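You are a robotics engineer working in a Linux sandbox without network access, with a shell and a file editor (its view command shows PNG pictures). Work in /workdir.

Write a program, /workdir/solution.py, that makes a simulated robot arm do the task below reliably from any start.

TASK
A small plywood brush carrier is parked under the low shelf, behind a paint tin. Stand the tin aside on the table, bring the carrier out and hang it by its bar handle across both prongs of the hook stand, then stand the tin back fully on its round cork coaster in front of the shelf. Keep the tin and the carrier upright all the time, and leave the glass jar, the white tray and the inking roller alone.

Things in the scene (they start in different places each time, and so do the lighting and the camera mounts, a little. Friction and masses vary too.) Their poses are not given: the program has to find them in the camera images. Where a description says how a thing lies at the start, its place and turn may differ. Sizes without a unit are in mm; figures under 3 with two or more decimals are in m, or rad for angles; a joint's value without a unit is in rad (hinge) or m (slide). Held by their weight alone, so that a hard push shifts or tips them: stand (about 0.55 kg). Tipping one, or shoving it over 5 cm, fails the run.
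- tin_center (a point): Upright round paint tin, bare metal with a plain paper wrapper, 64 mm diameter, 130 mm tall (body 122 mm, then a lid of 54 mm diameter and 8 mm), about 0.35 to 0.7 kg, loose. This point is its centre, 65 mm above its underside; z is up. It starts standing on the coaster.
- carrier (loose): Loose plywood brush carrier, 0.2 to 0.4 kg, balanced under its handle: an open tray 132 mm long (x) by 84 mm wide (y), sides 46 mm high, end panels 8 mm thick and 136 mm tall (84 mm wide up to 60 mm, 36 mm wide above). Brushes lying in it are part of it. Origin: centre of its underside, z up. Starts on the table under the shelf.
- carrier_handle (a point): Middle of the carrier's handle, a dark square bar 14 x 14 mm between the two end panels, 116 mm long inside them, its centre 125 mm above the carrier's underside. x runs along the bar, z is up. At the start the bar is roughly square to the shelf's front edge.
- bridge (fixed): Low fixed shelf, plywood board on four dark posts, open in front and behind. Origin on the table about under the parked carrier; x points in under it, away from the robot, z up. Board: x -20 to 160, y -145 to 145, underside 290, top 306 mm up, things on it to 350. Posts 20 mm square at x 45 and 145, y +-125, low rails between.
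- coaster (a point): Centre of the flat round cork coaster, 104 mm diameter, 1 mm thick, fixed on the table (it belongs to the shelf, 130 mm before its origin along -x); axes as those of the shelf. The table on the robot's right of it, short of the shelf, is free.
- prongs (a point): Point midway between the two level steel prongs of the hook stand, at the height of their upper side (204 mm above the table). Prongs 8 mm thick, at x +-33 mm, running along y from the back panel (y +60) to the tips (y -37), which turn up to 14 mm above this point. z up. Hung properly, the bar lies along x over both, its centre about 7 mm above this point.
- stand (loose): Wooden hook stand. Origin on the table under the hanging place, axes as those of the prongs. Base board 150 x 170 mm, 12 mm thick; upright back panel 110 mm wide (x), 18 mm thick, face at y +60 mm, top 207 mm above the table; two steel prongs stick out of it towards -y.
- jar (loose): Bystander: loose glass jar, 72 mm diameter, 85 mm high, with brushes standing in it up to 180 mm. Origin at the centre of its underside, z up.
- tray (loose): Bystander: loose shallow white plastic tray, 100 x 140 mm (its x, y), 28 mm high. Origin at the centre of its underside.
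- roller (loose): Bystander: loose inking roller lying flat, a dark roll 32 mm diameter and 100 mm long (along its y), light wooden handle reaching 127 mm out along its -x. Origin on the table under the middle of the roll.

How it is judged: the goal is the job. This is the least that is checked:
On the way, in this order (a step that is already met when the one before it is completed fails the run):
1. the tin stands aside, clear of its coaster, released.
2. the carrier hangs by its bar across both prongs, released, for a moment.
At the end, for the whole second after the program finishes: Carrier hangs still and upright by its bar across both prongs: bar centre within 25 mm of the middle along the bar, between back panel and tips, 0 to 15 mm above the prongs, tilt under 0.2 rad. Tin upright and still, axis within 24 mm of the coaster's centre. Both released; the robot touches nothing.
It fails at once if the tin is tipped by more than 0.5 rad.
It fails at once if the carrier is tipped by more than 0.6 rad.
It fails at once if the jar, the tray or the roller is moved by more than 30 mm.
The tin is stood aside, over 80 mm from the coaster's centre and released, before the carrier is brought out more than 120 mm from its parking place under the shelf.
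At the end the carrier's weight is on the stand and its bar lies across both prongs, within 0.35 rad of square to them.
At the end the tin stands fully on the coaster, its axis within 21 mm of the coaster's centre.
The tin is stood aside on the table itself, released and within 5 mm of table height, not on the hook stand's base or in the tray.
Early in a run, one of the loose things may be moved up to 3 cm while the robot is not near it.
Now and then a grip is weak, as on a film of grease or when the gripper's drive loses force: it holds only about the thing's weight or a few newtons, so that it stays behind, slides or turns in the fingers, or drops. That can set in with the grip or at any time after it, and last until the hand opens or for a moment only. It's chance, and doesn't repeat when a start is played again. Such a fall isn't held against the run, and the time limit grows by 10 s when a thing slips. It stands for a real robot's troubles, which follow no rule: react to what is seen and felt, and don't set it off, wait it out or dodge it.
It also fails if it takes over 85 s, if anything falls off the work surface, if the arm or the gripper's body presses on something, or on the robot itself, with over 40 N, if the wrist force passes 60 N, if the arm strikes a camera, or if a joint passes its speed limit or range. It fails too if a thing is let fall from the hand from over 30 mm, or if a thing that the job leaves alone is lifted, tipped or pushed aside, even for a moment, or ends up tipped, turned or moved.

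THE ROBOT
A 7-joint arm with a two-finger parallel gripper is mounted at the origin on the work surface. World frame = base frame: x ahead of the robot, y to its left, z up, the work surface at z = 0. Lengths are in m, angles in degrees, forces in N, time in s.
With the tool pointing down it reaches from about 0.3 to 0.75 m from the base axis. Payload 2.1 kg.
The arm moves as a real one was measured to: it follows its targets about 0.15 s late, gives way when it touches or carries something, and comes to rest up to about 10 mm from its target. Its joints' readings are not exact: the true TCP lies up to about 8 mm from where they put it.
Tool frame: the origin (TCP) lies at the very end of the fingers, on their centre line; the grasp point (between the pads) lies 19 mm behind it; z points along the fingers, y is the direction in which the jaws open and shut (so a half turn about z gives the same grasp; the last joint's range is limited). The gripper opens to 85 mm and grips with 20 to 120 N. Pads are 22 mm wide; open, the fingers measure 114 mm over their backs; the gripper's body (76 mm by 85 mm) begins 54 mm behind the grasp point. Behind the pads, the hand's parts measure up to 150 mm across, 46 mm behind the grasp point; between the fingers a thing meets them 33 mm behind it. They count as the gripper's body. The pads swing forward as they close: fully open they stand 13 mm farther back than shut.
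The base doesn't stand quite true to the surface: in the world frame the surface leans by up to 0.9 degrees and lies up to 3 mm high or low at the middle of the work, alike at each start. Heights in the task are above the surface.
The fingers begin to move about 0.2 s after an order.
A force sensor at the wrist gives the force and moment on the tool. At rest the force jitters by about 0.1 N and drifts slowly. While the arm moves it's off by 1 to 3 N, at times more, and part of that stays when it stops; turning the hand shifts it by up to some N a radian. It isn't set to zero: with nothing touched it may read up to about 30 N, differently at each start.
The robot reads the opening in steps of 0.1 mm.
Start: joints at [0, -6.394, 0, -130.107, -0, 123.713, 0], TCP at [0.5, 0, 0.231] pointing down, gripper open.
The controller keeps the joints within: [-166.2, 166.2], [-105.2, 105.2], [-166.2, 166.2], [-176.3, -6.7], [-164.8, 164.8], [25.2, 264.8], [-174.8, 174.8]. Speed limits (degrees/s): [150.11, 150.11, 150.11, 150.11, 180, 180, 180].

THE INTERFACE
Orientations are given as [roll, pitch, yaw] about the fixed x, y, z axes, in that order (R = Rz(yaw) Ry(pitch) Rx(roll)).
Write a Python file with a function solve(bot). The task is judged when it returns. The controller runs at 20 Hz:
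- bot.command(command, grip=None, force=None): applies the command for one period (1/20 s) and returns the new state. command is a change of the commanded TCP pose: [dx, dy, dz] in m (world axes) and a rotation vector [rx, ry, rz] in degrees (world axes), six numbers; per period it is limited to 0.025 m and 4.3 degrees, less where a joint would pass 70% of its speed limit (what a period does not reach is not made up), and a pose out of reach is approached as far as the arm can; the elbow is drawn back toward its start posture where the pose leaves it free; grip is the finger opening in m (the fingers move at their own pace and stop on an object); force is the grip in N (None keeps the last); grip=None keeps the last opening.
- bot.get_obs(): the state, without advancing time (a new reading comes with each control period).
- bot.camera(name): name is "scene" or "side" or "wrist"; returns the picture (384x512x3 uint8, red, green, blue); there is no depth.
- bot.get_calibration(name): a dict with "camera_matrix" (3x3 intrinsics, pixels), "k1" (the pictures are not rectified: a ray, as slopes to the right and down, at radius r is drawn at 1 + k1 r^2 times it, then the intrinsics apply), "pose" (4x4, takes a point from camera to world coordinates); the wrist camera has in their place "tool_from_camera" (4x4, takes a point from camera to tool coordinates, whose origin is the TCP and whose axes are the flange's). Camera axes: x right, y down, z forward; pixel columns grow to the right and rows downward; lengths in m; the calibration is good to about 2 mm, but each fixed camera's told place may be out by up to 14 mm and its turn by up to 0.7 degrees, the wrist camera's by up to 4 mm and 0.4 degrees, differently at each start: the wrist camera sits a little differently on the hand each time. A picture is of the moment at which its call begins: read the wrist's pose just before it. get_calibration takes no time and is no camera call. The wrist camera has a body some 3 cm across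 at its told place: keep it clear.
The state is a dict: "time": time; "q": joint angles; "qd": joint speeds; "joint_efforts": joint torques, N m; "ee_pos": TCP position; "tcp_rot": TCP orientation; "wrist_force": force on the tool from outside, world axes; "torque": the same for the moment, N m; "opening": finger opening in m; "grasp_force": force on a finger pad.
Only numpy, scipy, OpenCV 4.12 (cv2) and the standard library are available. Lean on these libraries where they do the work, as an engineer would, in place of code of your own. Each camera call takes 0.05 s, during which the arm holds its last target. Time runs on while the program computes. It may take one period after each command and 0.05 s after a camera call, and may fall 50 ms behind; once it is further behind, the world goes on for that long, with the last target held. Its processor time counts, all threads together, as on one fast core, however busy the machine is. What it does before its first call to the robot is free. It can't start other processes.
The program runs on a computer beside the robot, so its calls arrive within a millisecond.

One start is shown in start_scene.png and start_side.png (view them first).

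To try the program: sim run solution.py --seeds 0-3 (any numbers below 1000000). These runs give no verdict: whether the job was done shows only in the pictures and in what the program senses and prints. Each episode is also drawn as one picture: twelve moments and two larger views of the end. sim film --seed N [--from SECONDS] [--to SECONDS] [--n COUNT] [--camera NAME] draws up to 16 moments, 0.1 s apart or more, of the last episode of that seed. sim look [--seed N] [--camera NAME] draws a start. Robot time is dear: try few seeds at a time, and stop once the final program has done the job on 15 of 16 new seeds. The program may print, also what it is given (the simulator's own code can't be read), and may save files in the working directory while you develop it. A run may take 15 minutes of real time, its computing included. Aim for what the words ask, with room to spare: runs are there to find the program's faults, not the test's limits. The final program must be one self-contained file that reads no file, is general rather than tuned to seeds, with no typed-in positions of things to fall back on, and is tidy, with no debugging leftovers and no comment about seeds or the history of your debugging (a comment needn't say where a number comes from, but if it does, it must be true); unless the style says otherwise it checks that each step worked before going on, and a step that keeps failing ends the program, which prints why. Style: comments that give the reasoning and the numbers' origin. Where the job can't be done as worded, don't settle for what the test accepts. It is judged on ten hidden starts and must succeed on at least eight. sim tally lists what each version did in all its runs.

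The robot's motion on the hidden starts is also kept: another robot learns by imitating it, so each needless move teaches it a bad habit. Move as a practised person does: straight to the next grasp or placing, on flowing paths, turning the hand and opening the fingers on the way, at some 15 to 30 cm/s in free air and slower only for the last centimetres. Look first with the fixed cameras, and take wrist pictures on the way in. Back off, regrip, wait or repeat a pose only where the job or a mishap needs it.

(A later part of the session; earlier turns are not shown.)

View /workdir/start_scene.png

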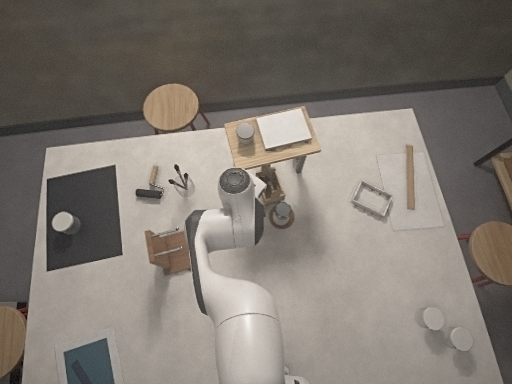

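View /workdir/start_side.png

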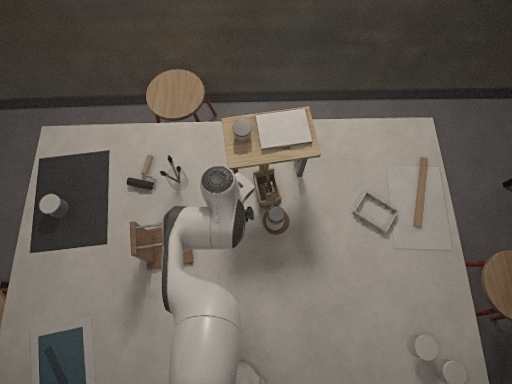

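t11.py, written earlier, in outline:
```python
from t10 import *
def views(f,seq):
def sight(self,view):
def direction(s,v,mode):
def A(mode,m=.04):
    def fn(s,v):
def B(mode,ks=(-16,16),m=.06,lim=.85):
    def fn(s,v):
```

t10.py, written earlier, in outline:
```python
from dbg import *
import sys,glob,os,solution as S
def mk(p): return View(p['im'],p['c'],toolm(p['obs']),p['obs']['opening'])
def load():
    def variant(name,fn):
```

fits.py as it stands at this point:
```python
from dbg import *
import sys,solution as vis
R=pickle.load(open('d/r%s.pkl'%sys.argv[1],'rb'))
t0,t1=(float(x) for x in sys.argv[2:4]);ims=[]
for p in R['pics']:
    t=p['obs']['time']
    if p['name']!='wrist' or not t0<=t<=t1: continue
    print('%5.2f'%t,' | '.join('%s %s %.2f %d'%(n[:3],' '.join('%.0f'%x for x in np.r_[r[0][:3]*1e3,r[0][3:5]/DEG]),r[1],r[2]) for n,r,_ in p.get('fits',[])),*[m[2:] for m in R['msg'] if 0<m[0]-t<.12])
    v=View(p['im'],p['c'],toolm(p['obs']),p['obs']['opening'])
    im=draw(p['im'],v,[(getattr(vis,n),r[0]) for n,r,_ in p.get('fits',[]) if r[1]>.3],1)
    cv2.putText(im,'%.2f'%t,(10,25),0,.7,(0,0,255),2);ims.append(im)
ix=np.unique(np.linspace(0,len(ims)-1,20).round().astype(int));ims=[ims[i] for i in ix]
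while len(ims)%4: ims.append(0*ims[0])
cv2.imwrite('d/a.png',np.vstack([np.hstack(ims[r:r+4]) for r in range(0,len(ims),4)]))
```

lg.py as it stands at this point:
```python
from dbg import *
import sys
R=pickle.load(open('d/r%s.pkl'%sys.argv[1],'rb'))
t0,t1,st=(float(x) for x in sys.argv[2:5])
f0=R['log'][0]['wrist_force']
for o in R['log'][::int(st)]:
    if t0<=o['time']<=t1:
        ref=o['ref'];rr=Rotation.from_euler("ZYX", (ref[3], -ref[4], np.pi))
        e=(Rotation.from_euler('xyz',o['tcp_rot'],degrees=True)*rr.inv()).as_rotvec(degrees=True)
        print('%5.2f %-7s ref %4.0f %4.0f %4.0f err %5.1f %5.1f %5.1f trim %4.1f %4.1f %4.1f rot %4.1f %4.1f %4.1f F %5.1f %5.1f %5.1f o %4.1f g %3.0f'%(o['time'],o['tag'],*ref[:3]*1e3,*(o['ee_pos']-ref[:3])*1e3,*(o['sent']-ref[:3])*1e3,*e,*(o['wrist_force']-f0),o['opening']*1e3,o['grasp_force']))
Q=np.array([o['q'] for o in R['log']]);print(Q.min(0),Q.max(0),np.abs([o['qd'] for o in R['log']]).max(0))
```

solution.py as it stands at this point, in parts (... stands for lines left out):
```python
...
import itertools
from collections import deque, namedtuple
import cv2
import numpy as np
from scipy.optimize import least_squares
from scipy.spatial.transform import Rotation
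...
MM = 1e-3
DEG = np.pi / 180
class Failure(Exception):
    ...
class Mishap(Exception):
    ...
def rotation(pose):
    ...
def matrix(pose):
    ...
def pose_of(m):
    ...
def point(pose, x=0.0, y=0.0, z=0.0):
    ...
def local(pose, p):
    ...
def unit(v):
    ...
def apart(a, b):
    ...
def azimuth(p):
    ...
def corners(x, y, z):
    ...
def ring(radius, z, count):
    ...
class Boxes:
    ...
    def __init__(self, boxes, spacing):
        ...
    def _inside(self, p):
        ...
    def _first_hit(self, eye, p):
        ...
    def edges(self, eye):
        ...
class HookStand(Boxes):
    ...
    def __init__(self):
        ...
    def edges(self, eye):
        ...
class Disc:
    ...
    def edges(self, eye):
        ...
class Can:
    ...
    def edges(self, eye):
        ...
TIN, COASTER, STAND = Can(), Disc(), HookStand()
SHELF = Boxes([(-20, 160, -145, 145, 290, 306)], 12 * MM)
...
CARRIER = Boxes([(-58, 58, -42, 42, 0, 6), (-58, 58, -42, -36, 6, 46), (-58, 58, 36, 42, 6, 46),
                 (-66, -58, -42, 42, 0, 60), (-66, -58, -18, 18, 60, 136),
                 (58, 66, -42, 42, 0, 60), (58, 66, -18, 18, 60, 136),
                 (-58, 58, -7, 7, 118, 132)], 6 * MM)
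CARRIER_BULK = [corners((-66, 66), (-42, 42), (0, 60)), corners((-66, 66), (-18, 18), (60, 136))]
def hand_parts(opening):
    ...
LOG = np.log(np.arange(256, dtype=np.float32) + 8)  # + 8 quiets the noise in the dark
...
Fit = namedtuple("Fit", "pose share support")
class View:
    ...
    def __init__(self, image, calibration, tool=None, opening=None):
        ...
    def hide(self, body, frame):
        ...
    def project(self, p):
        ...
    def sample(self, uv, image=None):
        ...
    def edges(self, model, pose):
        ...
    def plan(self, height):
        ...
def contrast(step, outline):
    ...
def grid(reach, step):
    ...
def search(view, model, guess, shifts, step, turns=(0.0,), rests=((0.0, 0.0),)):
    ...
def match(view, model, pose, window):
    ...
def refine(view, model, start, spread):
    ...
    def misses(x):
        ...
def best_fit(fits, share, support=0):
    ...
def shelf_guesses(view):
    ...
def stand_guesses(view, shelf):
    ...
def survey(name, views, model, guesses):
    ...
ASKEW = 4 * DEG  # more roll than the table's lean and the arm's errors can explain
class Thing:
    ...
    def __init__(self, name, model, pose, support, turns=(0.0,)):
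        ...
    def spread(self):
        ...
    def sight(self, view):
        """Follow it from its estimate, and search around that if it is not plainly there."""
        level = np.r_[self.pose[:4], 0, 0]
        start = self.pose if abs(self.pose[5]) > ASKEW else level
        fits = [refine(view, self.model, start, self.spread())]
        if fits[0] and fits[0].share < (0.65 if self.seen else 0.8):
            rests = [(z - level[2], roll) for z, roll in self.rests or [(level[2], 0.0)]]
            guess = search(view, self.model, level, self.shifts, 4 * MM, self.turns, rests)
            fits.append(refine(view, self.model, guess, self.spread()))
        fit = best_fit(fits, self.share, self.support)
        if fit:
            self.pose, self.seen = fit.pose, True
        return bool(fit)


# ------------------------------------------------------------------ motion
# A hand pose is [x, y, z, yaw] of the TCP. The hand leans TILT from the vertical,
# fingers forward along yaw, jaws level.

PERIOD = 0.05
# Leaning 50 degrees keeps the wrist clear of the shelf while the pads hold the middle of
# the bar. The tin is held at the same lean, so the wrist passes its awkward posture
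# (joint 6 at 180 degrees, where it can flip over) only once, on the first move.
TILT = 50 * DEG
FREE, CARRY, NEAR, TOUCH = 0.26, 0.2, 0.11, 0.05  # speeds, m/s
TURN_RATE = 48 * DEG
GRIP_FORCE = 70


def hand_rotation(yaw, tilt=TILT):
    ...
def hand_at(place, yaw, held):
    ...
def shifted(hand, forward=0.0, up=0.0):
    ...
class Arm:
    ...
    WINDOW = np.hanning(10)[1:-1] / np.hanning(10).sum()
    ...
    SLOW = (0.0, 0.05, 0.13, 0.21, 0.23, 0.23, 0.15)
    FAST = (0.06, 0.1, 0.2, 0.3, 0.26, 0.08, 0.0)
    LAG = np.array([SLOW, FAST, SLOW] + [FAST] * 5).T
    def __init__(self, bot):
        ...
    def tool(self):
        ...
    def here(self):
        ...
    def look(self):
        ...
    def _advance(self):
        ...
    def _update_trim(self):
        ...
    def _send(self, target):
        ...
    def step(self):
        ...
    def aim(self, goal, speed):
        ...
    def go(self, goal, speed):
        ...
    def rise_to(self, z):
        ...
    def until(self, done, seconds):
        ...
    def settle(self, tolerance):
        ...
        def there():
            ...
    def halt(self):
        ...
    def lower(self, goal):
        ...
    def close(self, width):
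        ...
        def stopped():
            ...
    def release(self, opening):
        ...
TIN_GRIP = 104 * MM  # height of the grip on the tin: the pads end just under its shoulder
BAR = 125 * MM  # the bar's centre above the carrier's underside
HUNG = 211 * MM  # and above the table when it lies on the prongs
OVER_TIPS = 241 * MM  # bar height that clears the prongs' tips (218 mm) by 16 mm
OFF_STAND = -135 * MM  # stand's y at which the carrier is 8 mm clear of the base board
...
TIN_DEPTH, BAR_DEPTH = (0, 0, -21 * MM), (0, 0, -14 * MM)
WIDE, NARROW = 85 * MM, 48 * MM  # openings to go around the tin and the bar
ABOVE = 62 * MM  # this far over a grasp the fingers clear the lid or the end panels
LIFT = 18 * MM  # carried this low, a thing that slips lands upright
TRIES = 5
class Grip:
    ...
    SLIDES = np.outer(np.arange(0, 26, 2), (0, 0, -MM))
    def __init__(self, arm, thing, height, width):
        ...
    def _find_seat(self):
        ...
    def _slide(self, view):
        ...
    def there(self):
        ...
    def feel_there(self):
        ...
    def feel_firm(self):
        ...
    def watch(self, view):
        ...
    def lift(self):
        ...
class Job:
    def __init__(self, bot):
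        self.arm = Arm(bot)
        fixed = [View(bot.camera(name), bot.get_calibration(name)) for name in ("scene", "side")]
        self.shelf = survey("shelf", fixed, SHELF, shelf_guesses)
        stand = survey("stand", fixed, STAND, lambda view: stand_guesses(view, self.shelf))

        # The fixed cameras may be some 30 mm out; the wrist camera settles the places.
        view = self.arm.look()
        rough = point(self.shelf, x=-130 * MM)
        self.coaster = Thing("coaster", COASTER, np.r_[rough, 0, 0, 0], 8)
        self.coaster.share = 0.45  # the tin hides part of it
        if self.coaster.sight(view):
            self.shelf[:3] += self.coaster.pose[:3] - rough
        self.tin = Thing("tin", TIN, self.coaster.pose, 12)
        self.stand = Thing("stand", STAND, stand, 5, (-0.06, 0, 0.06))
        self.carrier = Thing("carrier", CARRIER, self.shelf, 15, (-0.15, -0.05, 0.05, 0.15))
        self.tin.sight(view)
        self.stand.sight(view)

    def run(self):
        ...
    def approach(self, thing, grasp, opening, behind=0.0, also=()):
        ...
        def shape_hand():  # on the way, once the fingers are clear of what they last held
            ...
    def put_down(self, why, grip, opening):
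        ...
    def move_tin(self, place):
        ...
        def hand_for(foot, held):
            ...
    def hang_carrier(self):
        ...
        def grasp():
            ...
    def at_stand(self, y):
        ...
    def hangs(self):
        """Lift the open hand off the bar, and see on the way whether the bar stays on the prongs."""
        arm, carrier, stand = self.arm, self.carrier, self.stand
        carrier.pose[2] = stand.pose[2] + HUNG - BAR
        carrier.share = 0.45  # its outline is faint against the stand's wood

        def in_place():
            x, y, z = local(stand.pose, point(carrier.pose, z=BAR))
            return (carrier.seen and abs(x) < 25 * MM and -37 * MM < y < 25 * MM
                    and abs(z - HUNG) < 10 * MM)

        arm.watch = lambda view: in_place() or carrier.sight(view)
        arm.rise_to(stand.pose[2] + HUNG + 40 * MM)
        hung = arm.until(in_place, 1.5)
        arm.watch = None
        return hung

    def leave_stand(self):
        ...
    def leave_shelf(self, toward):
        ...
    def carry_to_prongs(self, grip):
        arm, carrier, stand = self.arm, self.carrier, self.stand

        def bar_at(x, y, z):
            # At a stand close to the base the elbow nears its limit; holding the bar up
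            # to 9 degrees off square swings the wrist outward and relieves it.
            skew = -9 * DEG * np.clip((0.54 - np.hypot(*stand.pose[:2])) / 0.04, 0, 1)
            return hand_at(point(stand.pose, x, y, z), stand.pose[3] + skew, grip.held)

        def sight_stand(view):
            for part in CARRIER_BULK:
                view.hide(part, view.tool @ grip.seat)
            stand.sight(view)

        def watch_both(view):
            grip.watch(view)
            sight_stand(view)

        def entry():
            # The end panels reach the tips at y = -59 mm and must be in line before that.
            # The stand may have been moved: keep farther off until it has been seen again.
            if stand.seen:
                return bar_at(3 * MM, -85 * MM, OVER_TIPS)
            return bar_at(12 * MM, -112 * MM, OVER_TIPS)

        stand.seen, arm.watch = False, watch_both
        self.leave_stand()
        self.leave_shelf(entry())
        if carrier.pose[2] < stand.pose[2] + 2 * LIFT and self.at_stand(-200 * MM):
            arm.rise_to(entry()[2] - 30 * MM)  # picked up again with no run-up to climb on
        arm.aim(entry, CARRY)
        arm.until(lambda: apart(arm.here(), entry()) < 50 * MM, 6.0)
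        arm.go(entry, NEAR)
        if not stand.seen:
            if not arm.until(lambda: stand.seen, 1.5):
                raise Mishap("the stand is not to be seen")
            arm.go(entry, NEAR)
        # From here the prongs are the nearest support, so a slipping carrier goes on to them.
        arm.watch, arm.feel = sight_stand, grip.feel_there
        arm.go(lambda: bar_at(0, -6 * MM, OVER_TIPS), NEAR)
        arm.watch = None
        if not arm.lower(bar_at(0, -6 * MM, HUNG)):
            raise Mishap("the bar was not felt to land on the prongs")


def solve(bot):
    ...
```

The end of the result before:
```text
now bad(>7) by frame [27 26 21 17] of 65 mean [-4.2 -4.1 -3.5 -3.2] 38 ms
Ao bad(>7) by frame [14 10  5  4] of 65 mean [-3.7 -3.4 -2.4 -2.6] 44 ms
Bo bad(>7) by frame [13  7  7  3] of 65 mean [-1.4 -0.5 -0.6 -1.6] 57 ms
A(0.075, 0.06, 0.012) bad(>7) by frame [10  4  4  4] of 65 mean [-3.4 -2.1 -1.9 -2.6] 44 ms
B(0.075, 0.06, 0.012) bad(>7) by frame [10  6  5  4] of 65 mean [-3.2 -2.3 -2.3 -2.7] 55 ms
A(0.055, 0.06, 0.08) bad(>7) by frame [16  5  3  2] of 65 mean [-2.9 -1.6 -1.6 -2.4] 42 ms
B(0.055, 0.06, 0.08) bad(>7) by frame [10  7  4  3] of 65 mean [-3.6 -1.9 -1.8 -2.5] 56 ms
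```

```bash
cd /workdir && cat > t12.py <<'E'
from t11 import *
variant('A',A((.055,.06,.04)),True)
variant('A m0',A((.055,.06,.04),0))
variant('A m.08',A((.055,.06,.04),0.08))
# weakest direction
def W(m=.04):
    def fn(s,v):
        fit=sight(s,v)
        if not fit: return fit
        p,t,n,st=match(v,STAND,s.pose,2.5)
        w=p@rotation(s.pose).T+s.pose[:3]
        J=np.stack([((v.project(w+MM*e)-v.project(w))*n).sum(1) for e in np.eye(3)],1)*st[:,None]
        d=np.linalg.eigh(J.T@J)[1][:,0]
        g=search(v,STAND,np.r_[s.pose[:4],0,0],np.outer(np.arange(-36,37,3)*MM,d),3*MM)
        if np.linalg.norm(g[:3]-s.pose[:3])>5*MM:
            b=best_fit([refine(v,STAND,g,s.spread())],fit.share+m,s.support)
            if b: s.pose=b.pose
        return fit
    return fn
variant('W',W())
E
python3 t12.py
```

```text
d/r1194550.pkl 0 [ 3.  3.  4.  3. -2. -3. -3. -2. -1.] [ 21.  -7. 203.]
d/r1200163.pkl 0 [ 1.  1.  3.  2.  2.  1.  1. -2. -1.] [ 13. -12. 203.]
d/r1167458.pkl 0 [-2.  4.  3.  2.  0. -1. -2. -1. -5.] [ 14. -10. 207.]
d/r1197258.pkl 0 [-6.  2.  4.  4.  3.  3.] [ 20.  -9. 199.]
d/r1212099.pkl 0 [-15. -15.  -7.   2.   2.  -0.] [ 18.  -3. 202.]
d/r1186505.pkl 0 [-4. -5. -1.  0.  1.  1. -1.] [ 17.  -8. 203.]
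d/r1203518.pkl 0 [-11. -12. -13.  -7.  -1.  -2.  -2.] [ 15.  -9. 204.]
d/r1167885.pkl 0 [-9. -1. -1. -1. -2. -1. -4.] [ 17.  -8. 206.]
d/r1167885.pkl 20 [11. 13. 14. 12. 12. 12. 12.] [ 26.  -4. 190.]
d/r1181184.pkl 0 [-5. -6. -7. -3.  2.  0. -1.] [ 17.  -8. 203.]
d/r1165804.pkl -12 [-24. -25. -26. -27. -29. -29. -29. -29. -29.] [ -9. -17. 231.]
d/r1165804.pkl 0 [-12. -13. -14. -15. -14.  -1.  -1.  -1.  -2.] [ 17.  -5. 204.]
d/r1190120.pkl 0 [-29. -32. -33. -35. -23.   3.   3.   3.   5.] [ 32.   3. 197.]
d/r1191785.pkl 0 [-10.  -8.  -2.  -1.  -1.   1.   1.   0.  -3.] [ 19.  -8. 205.]
d/r1201170.pkl 0 [-8. -8. -8. -8.  0.  0.  0. -0. -1.] [ 35.   1. 203.]
A bad(>7) by frame [9 2 2 3] of 65 mean [-1.9  0.2 -0.3 -1.1] 43 ms
A m0 bad(>7) by frame [9 1 1 2] of 65 mean [-1.9 -0.1 -0.7 -1.4] 42 ms
A m.08 bad(>7) by frame [11  4  3  3] of 65 mean [-2.2 -0.4 -0.8 -1.6] 41 ms
W bad(>7) by frame [26 24 23 18] of 65 mean [-6.5 -6.  -5.8 -5.6] 39 ms
```

```bash
cd /workdir && cat > t13.py <<'E'
from t11 import *
ims=[]
for f,o,start,seq,after in D:
    if not any(k in f for k in('1201170','1190120')): continue
    st=Thing('stand',STAND,start,5,(-.06,0,.06)); fn=A((.055,.06,.04))
    row=[]
    for (p,_),v in zip(seq[-9:],views(f,seq)):
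        r=fn(st,v); row.append(draw(p['im'],v,[(STAND,st.pose)],1)); print(r and r.share,st.pose)
    p=after[-1]; row.append(draw(p['im'],mk(p),[(STAND,st.pose)],1))
    ims+= [np.hstack(row[-6:-3]),np.hstack(row[-3:])]
cv2.imwrite('d/a.png',np.vstack(ims))
E
python3 t13.py
```

View /workdir/d/a.png

```text
0.7156862745098039 [ 0.5382  0.4187 -0.0106  0.2583  0.0008  0.0131]
0.7238805970149254 [ 0.5386  0.4207 -0.0133  0.2544  0.001   0.0172]
0.6597222222222222 [ 0.5402  0.4216 -0.0147  0.2526 -0.0006  0.0142]
0.6560509554140127 [ 0.5408  0.4209 -0.0159  0.2602 -0.0029  0.0132]
0.5521472392638037 [ 0.5252  0.398  -0.0041  0.2774  0.0002  0.0152]
0.5739644970414202 [ 0.5015  0.3661  0.0215  0.2664 -0.0123  0.0275]
0.7133333333333334 [ 0.5012  0.3659  0.0216  0.2682 -0.0082  0.0305]
0.8283582089552238 [0.5003 0.3645 0.0214 0.2673 0.0004 0.0218]
0.6785714285714286 [0.4943 0.3594 0.0239 0.2896 0.0168 0.0208]
None [0.4313 0.2822 0.0058 0.3693 0.     0.    ]
0.8888888888888888 [0.4015 0.3098 0.0055 0.3875 0.     0.    ]
0.8571428571428571 [ 0.4017  0.3093  0.0052  0.3704 -0.      0.0002]
0.8863636363636364 [ 0.4018  0.3075  0.005   0.3666 -0.      0.0002]
0.7083333333333334 [0.3968 0.2996 0.0136 0.3655 0.0002 0.0004]
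0.9108910891089109 [ 0.3958  0.2988  0.0138  0.363  -0.0041  0.0106]
0.8389830508474576 [ 0.396   0.2982  0.0135  0.3734 -0.0051  0.0133]
0.7878787878787878 [ 0.3965  0.2978  0.013   0.3865 -0.0047  0.0158]
0.7272727272727273 [ 0.3977  0.2982  0.012   0.396  -0.0052  0.0197]
```

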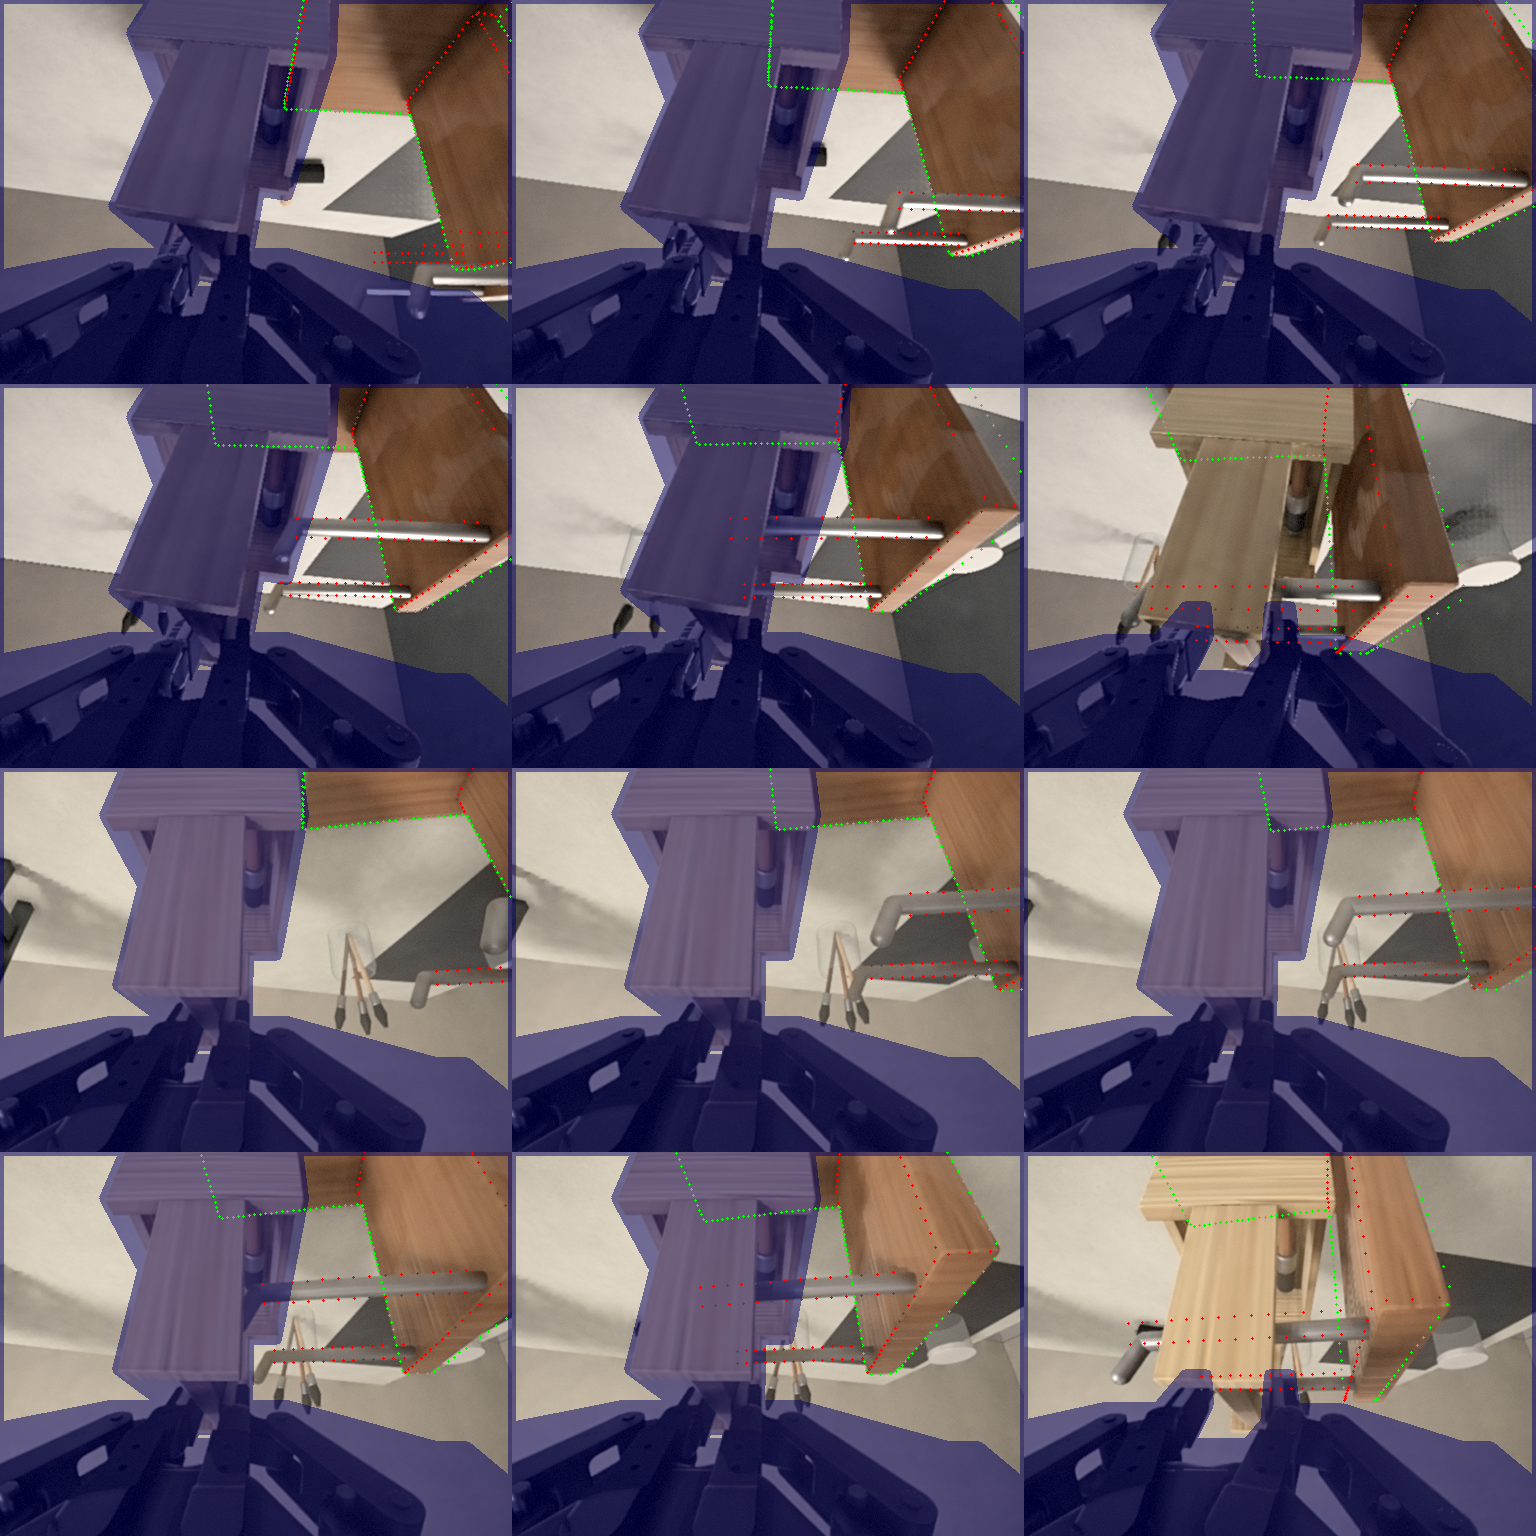

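```bash
cd /workdir && cat > t14.py <<'E'
from t11 import *
def refineN(vs,model,start,spread):
    basis=np.diag(spread)[np.asarray(spread)>0]; x=np.zeros(len(basis))
    def misses(x):
        pose=start+x@basis; r=rotation(pose)
        return np.concatenate([((v.project(p@r.T+pose[:3])-t)*n).sum(1) for v,(p,t,n,_) in zip(vs,M)])
    for window in (10,5,2.5):
        M=[match(v,model,start+x@basis,window) for v in vs]
        if len(M[0][0])<12: return None
        strength=np.concatenate([m[3] for m in M])
        x=least_squares(lambda x:np.r_[strength*misses(x),2*x],x,loss='soft_l1',f_scale=.7,max_nfev=5).x
    normal=np.vstack([m[2] for m in M])
    on=(abs(misses(x))<1.5)&(strength>.4)
    return Fit(start+x@basis,on.mean(),np.linalg.eigvalsh(normal[on].T@normal[on])[0])
def MV(base,n=1,srch=None,lean=.004):
    def fn(s,v):
        s.lean=lean
        H=s.__dict__.setdefault('H',[])
        fit=sight(s,v)
        if not fit: return fit
        if srch: 
            mid=point(s.pose,.033,.015,.2)
            if v.sample(v.project(mid[None,None]),v.free).all():
                g=search(v,STAND,np.r_[s.pose[:4],0,0],np.outer(np.arange(-36,37,3)*MM,direction(s,v,srch)),3*MM)
                if np.linalg.norm(g[:3]-s.pose[:3])>5*MM:
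                    b=best_fit([refine(v,STAND,g,s.spread())],fit.share+.02,s.support)
                    if b: s.pose=b.pose
        old=[];ref=v
        for h in H[::-1]:
            if n and np.linalg.norm(h.frame[:3,3]-ref.frame[:3,3])>base and len(old)<n: old.append(h); ref=h
        if old:
            b=best_fit([refineN([v]+old,STAND,np.r_[s.pose[:4],0,0],s.spread())],.5,s.support)
            if b: s.pose=b.pose
        H.append(v)
        return fit
    return fn
def variant(name,fn,show=False):
    E=[];T=0;S_=[]
    for f,o,start,seq,after in D:
      vs=views(f,seq); P=[]
      for k in (-12,-6,0,8,20):
        s0=start.copy(); d=vs[0].frame[:3,3]-s0[:3]; s0[:3]+=k*MM*d/d[2]
        st=Thing('stand',STAND,s0,5,(-.06,0,.06)); res=[]
        for v in vs:
            t=time.process_time(); ok=fn(st,v); T=max(T,time.process_time()-t)
            res.append(local(st.pose,o['ee_pos'])*1e3-(0,0,202))
        P.append(res[-4:])
      P=np.array(P); E.append(P)
      if show: print(f,*[P[i,-1].round() for i in range(5)],'|',*P[2].round())
    E=np.array(E); ref=np.median(E[:,:,-3:].reshape(len(E),-1,3),1)
    dev=np.linalg.norm(E-ref[:,None,None],axis=3)
    print(name,'dev>7',(dev>7).sum((0,1)),'z>7',(abs(E[...,2])>7).sum((0,1)),'z mean',E[...,2].mean((0,1)).round(1),'z med abs',np.median(abs(E[...,2]),(0,1)).round(1),'%.0f ms'%(T*1e3))
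if __name__=='__main__':
    c=(.055,.06,.04)
    variant('now',sight)
    variant('srch',MV(.06,0,c))
    variant('mv.04',MV(.04)); variant('mv.07',MV(.07)); variant('mv.04x2',MV(.04,2))
    variant('mv.04+s',MV(.04,1,c),True); variant('mv.07+s',MV(.07,1,c))
    variant('mv.04+s lean0',MV(.04,1,c,0));variant('s lean0',MV(.04,0,c,0))
E
python3 t14.py
```

```text
now dev>7 [39 34 30 28] z>7 [32 27 21 16] z mean [4.3 4.2 3.6 3.3] z med abs [6.8 4.9 3.5 3.2] 33 ms
srch dev>7 [20  1  2  3] z>7 [13  1  1  1] z mean [ 1.8 -0.   0.6  1.4] z med abs [1.8 2.  1.6 1.6] 41 ms
mv.04 dev>7 [34 22 13 14] z>7 [19 16 12 10] z mean [2.6 2.1 1.5 1.2] z med abs [2.7 1.9 1.2 1.1] 50 ms
mv.07 dev>7 [34 27 14 13] z>7 [20 18  8  7] z mean [2.2 2.2 0.8 0.6] z med abs [2.5 2.7 1.1 0.7] 52 ms
mv.04x2 dev>7 [34 20 11 10] z>7 [19 15 10  8] z mean [2.3 1.8 1.  0.6] z med abs [2.3 1.7 1.3 0.9] 54 ms
d/r1194550.pkl [26. -4. -1.] [27. -3. -2.] [26. -4. -2.] [25. -5. -1.] [25. -5. -1.] | [26. -5. -0.] [27. -3. -3.] [26. -3. -1.] [26. -4. -2.]
d/r1200163.pkl [ 16. -10.  -0.] [ 17. -10.  -1.] [ 16. -10.  -1.] [ 17. -10.  -1.] [ 16. -10.  -0.] | [ 17. -10.  -2.] [17. -9. -1.] [ 16. -10.  -1.] [ 16. -10.  -1.]
d/r1167458.pkl [19. -8.  0.] [19. -8.  0.] [19. -8.  0.] [19. -7.  0.] [19. -8.  0.] | [20. -6. -1.] [20. -6. -0.] [20. -6. -0.] [19. -8.  0.]
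d/r1197258.pkl [21. -8. -3.] [21. -8. -3.] [21. -8. -3.] [21. -9. -3.] [21. -8. -3.] | [22. -9. -4.] [22. -8. -3.] [22. -8. -3.] [21. -8. -3.]
d/r1212099.pkl [-43. -41.  26.] [-3. -7. 14.] [20. -1. -2.] [21. -0. -2.] [21. -0. -2.] | [14. -9.  3.] [20. -2. -2.] [20. -1. -2.] [20. -1. -2.]
d/r1186505.pkl [18. -7. -0.] [18. -7. -0.] [18. -7. -0.] [18. -7. -0.] [18. -7. -0.] | [ 16. -14.   0.] [ 17. -11.  -0.] [19. -6. -1.] [18. -7. -0.]
d/r1203518.pkl [16. -7.  1.] [16. -8.  1.] [16. -7.  1.] [16. -8.  1.] [16. -8.  1.] | [ 11. -20.   7.] [ 16. -14.   2.] [15. -7.  2.] [16. -7.  1.]
d/r1167885.pkl [21. -4.  1.] [21. -4.  1.] [20. -5.  2.] [20. -5.  1.] [21. -4.  1.] | [ 17. -12.   1.] [17. -5.  1.] [23. -2. -1.] [20. -5.  2.]
d/r1181184.pkl [17. -8.  1.] [17. -7.  0.] [17. -8.  1.] [17. -7. -0.] [17. -8.  0.] | [ 12. -16.   3.] [18. -8. -2.] [18. -6. -1.] [17. -8.  1.]
d/r1165804.pkl [19. -3.  1.] [18. -3.  1.] [19. -3.  1.] [19. -3.  1.] [19. -3.  1.] | [19. -3.  0.] [19. -3.  0.] [19. -2.  1.] [19. -3.  1.]
d/r1190120.pkl [29.  0. -3.] [29. -0. -3.] [29. -1. -3.] [36.  4. -6.] [36.  4. -6.] | [26. -3. -1.] [26.  1. -2.] [27.  0. -3.] [29. -1. -3.]
d/r1191785.pkl [19. -6.  1.] [19. -6.  2.] [19. -7.  1.] [19. -6.  1.] [19. -6.  1.] | [24. -5. -2.] [24. -4. -2.] [23. -3. -1.] [19. -7.  1.]
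d/r1201170.pkl [35.  1.  0.] [35.  1.  0.] [35.  1.  0.] [35.  1.  0.] [35.  1.  1.] | [36. -1. -1.] [36. -1. -0.] [36.  0. -0.] [35.  1.  0.]
mv.04+s dev>7 [23  2  2  4] z>7 [7 2 2 2] z mean [ 0.5 -0.1 -0.1  0.3] z med abs [1.5 1.6 1.2 1. ] 60 ms
mv.07+s dev>7 [26  6  1  1] z>7 [9 2 1 1] z mean [ 0.6 -0.3 -0.  -0. ] z med abs [1.9 1.8 0.9 0.9] 54 ms
mv.04+s lean0 dev>7 [12  4  4  8] z>7 [9 7 4 3] z mean [0.9 1.1 1.5 1.5] z med abs [1.8 1.6 1.2 1.8] 45 ms
s lean0 dev>7 [20 11  4  4] z>7 [16  6  4  4] z mean [2.3 0.7 1.6 2.1] z med abs [2.8 1.8 1.4 1.4] 35 ms
```

```bash
cd /workdir && python3 - <<'E'
s=open('solution.py').read()
s=s.replace("""        if fit:
            self.pose, self.seen = fit.pose, True
        return bool(fit)

""","""        if fit:
            self.pose, self.seen = fit.pose, True
        return fit

    def sight_in_depth(self, view, far, near):
        \"\"\"Also try it nearer and farther along the line of sight to its point `far`. Edges
        around that point fit at any distance; only those around `near` can settle it.\"\"\"
        fit = self.sight(view)
        if not fit or not view.sample(view.project(point(self.pose, *near))[None, None], view.free):
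            return
        line = unit(point(self.pose, *far) - view.frame[:3, 3])
        guess = search(view, self.model, np.r_[self.pose[:4], 0, 0],
                       np.outer(np.arange(-36, 37, 3) * MM, line), 3 * MM)
        if np.linalg.norm(guess[:3] - self.pose[:3]) > 5 * MM:
            other = refine(view, self.model, guess, self.spread())
            self.pose = (best_fit([other], fit.share + 0.02, self.support) or fit).pose

""")
s=s.replace("""            stand.sight(view)

        def watch_both""","""            # Past the carrier show the foot of the back panel and, later, the far prong.
            stand.sight_in_depth(view, (55 * MM, 60 * MM, 40 * MM), (33 * MM, 15 * MM, 200 * MM))

        def watch_both""")
s=s.replace("""        \"\"\"Lift the open hand off the bar, and see on the way whether the bar stays on the prongs.\"\"\"
        arm, carrier, stand = self.arm, self.carrier, self.stand
        carrier.pose[2] = stand.pose[2] + HUNG - BAR
""","""        \"\"\"Lift the open hand off the bar, and see on the way that it stays on the prongs.\"\"\"
        arm, carrier, stand = self.arm, self.carrier, self.stand
        # It is at the height the hand left it, or lower if it slipped on to the prongs.
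        carrier.rests = [(carrier.pose[2], 0.0), (stand.pose[2] + HUNG - BAR, 0.0)]
""")
s=s.replace("""            x, y, z = local(stand.pose, point(carrier.pose, z=BAR))
            return (carrier.seen and abs(x) < 25 * MM and -37 * MM < y < 25 * MM
                    and abs(z - HUNG) < 10 * MM)
""","""            # With both prongs between its end panels it cannot be over 21 mm off the middle;
            # the other 9 mm are for measuring error. Off the prongs it would be 74 mm lower.
            x, y, z = local(stand.pose, point(carrier.pose, z=BAR))
            return (carrier.seen and abs(x) < 30 * MM and -30 * MM < y < 25 * MM
                    and abs(z - HUNG) < 15 * MM)
""")
s=s.replace("""        arm.go(lambda: bar_at(0, -6 * MM, OVER_TIPS), NEAR)
""","""        for y in (-59 * MM, -6 * MM):
            arm.go(lambda: bar_at(0, y, OVER_TIPS), NEAR)
""")
open('solution.py','w').write(s)
E
cat > t15.py <<'E'
from t10 import *
for f,o,start,seq,after in load():
    R=pickle.load(open(f,'rb')); L=R['log']
    st=Thing('stand',STAND,start,5,(-.06,0,.06)); first=None
    for p,seat in seq[-9:]:
        v=mk(p)
        for part in CARRIER_BULK: v.hide(part,v.tool@seat)
        st.sight_in_depth(v,(.055,.06,.04),(.033,.015,.2))
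        if first is None and st.seen and v.sample(v.project(point(st.pose,.033,.015,.2))[None,None],v.free): first=p['obs']['time']
    lead=min(L,key=lambda l:abs(l['time']-first-.25))['ref']
    c=Thing('c',CARRIER,pose_of(toolm(o)@seat),15,(-.15,-.05,.05,.15)); c.lean=.05;c.share=.45
    c.rests=[(c.pose[2],0),(st.pose[2]+HUNG-BAR,0)]
    s='%s lead y at first %.0f felt %s'%(f[2:],local(st.pose,lead[:3])[1]*1e3,(local(st.pose,point(c.pose,z=BAR))*1e3).round())
    p0=c.pose.copy()
    for p in after[:3]:
        c.pose=p0.copy(); c.seen=False
        t=time.process_time(); r=c.sight(mk(p)); t=time.process_time()-t
        s+=' | %s %s %s %.0fms'%(r and '%.2f %d'%r[1:],(local(st.pose,point(c.pose,z=BAR))*1e3).round(),(c.pose[4:]/DEG).round(),t*1e3)
    print(s)
E
python3 t15.py
```

```text
r1194550.pkl lead y at first -84 felt [  5.  -4. 215.] | 0.75 28 [  7.  -6. 215.] [0. 2.] 50ms | 0.87 42 [  6.  -5. 215.] [-1.  2.] 14ms
r1200163.pkl lead y at first -81 felt [ -4. -11. 213.] | 0.70 34 [ -5. -11. 214.] [-1.  3.] 49ms
r1167458.pkl lead y at first -89 felt [  0. -12. 216.] | 0.75 45 [  3. -12. 214.] [-0.  3.] 51ms | 0.78 37 [  4. -12. 215.] [-0.  2.] 50ms
r1197258.pkl lead y at first -86 felt [  5.  -4. 209.] | 0.71 37 [  4.  -5. 209.] [-1.  3.] 49ms | 0.79 37 [  5.  -5. 209.] [-0.  3.] 55ms
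r1212099.pkl lead y at first -68 felt [  8.  -2. 212.] | 0.83 41 [  8.  -2. 212.] [-1.  2.] 14ms | 0.82 39 [  8.  -2. 212.] [-1.  2.] 14ms
r1186505.pkl lead y at first -97 felt [  4.  -6. 210.] | 0.76 45 [  5.  -7. 210.] [-0.  2.] 52ms | 0.77 47 [  5.  -7. 210.] [-0.  2.] 53ms
r1203518.pkl lead y at first -92 felt [  3.  -8. 210.] | 0.86 52 [  2.  -7. 211.] [-1.  2.] 14ms | 0.86 51 [  3.  -7. 211.] [-1.  2.] 13ms
r1167885.pkl lead y at first -123 felt [  2.  -7. 215.] | 0.61 40 [  2.  -7. 214.] [-1.  2.] 52ms | 0.51 36 [  3.  -7. 214.] [-0.  1.] 49ms | 0.69 38 [  3.  -7. 214.] [-1.  2.] 52ms
r1181184.pkl lead y at first -74 felt [  6.  -6. 209.] | 0.85 39 [  7.  -7. 209.] [-0.  2.] 13ms | 0.86 38 [  7.  -7. 209.] [-0.  2.] 13ms
r1165804.pkl lead y at first -79 felt [  3.  -7. 212.] | 0.76 47 [  2.  -7. 211.] [-1.  1.] 54ms | 0.76 49 [  3.  -7. 211.] [-1.  2.] 56ms
r1190120.pkl lead y at first -92 felt [ 15.   4. 206.] | 0.59 23 [ 18.   3. 206.] [ 1. -1.] 56ms | 0.74 35 [ 15.   4. 206.] [-1.  7.] 55ms
r1191785.pkl lead y at first -137 felt [  3.  -8. 213.] | 0.80 35 [  4.  -9. 214.] [-1.  2.] 14ms | 0.80 34 [  4.  -9. 214.] [-1.  2.] 13ms
r1201170.pkl lead y at first -94 felt [ 22.   3. 210.] | 0.55 25 [ 23.   9. 213.] [-1.  0.] 56ms | 0.70 22 [ 27.   5. 211.] [0. 1.] 53ms
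```

```bash
cd /workdir && python3 - <<'E'
s=open('solution.py').read()
s=s.replace("""        carrier.share = 0.45  # its outline is faint against the stand's wood
""","""        carrier.shifts, carrier.turns = grid(24 * MM, 4 * MM), (-0.1, 0, 0.1)
        carrier.share = 0.45  # its outline is faint against the stand's wood
""")
s=s.replace("""            # Past the carrier show the foot of the back panel and, later, the far prong.
""","""            # Beside the carrier, the back panel's foot is seen first and the far prong later.
""")
open('solution.py','w').write(s)
E
awk 'length>100' solution.py; cat solution.py wrap.py > dev.py; sim run dev.py --seeds 111; python3 fits.py 1201170 11 15.5;  python3 lg.py 1201170 11.5 15 3
```

View /workdir/d/a.png

```text
seed 111: ran (24.2 s, 0.4 s of it while the program computed)
  peaks (forces smoothed over 0.04 s; joint_speed as a share of its limit): {'wrist_N': 5.55, 'joint_speed': 0.63}
  printed:
    tin off 1.3; hang True [  2.  -9. 209.] yaw -10 r 0.495
    tin off 3.4; Done: the bar was seen at (2, -9, 209) mm on the stand, the tin 3 mm from the coaster's centre.
    rec 1201170 q4min -176.0 q3 73 q5 50 qdmax 106
    slide max 3.6 share min 0.80
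seed 111 drawn, picture: /workdir/pics/film_54_111.png
1 run
11.20 CAR 498 -28 68 5 -1 0.78 29 | CAR 497 -28 68 5 -1 0.77 35 | STA 431 282 6 21 -0 0.00 0 ('in 3.2 0.86',)
11.45 CAR 494 21 79 7 -1 0.74 22 | CAR 493 21 78 7 -1 0.79 32 | STA 431 283 6 21 -0 0.00 0 | STA 402 311 5 22 -0 0.89 5 ('in 3.2 0.87',)
11.70 CAR 490 59 89 9 -0 0.73 22 | CAR 490 59 87 9 -0 0.66 18 | STA 402 310 5 22 -0 0.88 9 ('in 2.6 0.80',)
11.95 CAR 483 102 97 11 -0 0.74 27 | STA 402 308 4 21 -0 0.95 13 ('in 2.6 0.81',)
12.20 CAR 467 155 103 13 1 0.82 29 | CAR 467 156 101 13 0 0.74 23 | STA 399 304 9 21 -0 0.81 25 ('in 3.4 0.91',)
12.45 CAR 450 194 110 13 1 0.82 31 | CAR 450 195 109 13 0 0.75 24 | STA 396 299 14 21 -0 0.95 26 ('in 3.6 0.90',)
12.70 STA 396 298 14 21 -0 0.87 26
12.95 STA 396 298 14 21 -0 0.74 26
13.20 STA 396 298 13 22 -0 0.73 38 | STA 400 301 9 22 0 0.62 42
14.70 CAR 401 291 98 13 0 0.69 40 | CAR 401 291 98 12 -0 0.73 46
14.95 
11.70         ref  501   85  214 err   1.8 -23.5  -5.7 trim -5.7 -11.9  6.7 rot -0.7 -0.3 -0.8 F   0.2  -1.2  -2.4 o 12.4 g  71
11.90         ref  490  123  221 err   7.9 -28.3  -6.6 trim -4.5 -15.0  5.6 rot -0.6 -0.0 -0.5 F   0.8  -1.4  -3.1 o 12.4 g  71
12.10         ref  477  160  227 err  11.1 -21.2  -6.6 trim -4.1 -14.2  6.1 rot -0.2  0.3  0.2 F   0.4   0.9  -2.8 o 12.4 g  71
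12.30         ref  464  193  232 err   9.5 -16.7  -5.7 trim -3.9 -15.2  6.6 rot -0.3  0.5  0.4 F   0.4   0.9  -2.8 o 12.4 g  71
12.45         ref  457  210  235 err   6.9 -12.1  -4.9 trim -3.8 -15.3  7.3 rot -0.5  0.5  0.4 F   0.4   0.7  -2.6 o 12.4 g  71
12.65         ref  446  226  241 err   7.5 -11.4  -6.1 trim -1.9 -17.6  6.8 rot -0.7  0.4  0.4 F   0.9   0.2  -3.1 o 12.4 g  71
12.85         ref  434  239  246 err  10.1 -11.2  -5.3 trim -1.5 -16.4  7.3 rot -0.7  0.3  0.2 F   0.2  -0.6  -2.1 o 12.4 g  71
13.05         ref  426  255  247 err   6.9 -12.1  -2.2 trim -1.4 -15.3  7.9 rot -0.6  0.3 -0.1 F  -0.1   0.3  -3.0 o 12.4 g  71
13.20         ref  420  270  247 err   5.5 -16.3  -0.5 trim -1.6 -12.6  8.0 rot -0.5  0.1 -0.3 F   0.2  -0.4  -2.5 o 12.4 g  72
13.40         ref  413  287  246 err   4.5 -12.8   1.3 trim  0.0 -13.8  7.9 rot -0.4  0.1 -0.2 F   0.2   0.0  -2.2 o 12.4 g  71
13.55         ref  412  291  241 err  -0.1  -2.0   5.7 trim  0.8 -14.1  7.7 rot -0.2  0.2 -0.1 F   0.1   1.5  -2.2 o 12.4 g  71
13.70         ref  412  291  233 err  -3.8   2.2   8.6 trim  2.1 -15.2  7.7 rot -0.3  0.4 -0.4 F  -0.4   0.5  -2.8 o 12.4 g  71
13.85         ref  412  290  226 err  -1.8  -3.0   8.8 trim  3.0 -15.1  8.0 rot -1.0  0.7 -1.3 F   0.1   0.2  -3.0 o 12.4 g  71
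14.00         ref  412  290  218 err  -0.0  -5.9   9.8 trim  2.9 -12.9  8.2 rot -1.5  0.6 -1.8 F   0.9  -0.1  -2.7 o 12.4 g  71
14.15         ref  413  290  211 err  -0.2  -4.8  11.1 trim  2.8 -10.8  7.8 rot -1.5  0.1 -1.6 F  -0.4   0.3  -2.8 o 12.4 g  71
14.30         ref  413  290  206 err   0.2  -2.7  11.5 trim  2.9 -9.3  7.3 rot -1.2 -0.6 -1.2 F  -1.1  -0.4   1.5 o 12.4 g  72
14.45         ref  413  290  206 err   3.5  -1.3  11.6 trim  2.9 -9.3  7.3 rot -0.7 -1.5 -0.8 F  -1.6  -0.3   4.9 o 12.4 g  73
14.60         ref  413  290  206 err   4.2  -1.6  10.4 trim  2.9 -9.3  7.3 rot -0.7 -1.6 -0.7 F   0.3  -0.4   0.8 o 25.7 g   0
14.80         ref  413  290  210 err   3.5  -1.2   4.7 trim  1.6 -8.9  4.2 rot -0.8 -1.5 -0.7 F   0.3   0.2   1.1 o 36.0 g   0
14.95         ref  413  290  231 err   4.0  -1.4 -15.4 trim  0.5 -8.5  5.9 rot -0.6 -1.5 -0.8 F   0.5   0.5  -0.8 o 36.0 g   0
[ -53.0101  -35.5703   -6.1251 -175.9668  -49.7198  123.7049   -3.511 ] [   0.0009   25.608    73.0052 -130.1282    2.1838  235.666    43.5141] [ 48.9408  52.8763  57.2962  61.0186  88.4003 105.6666  40.8124]
```

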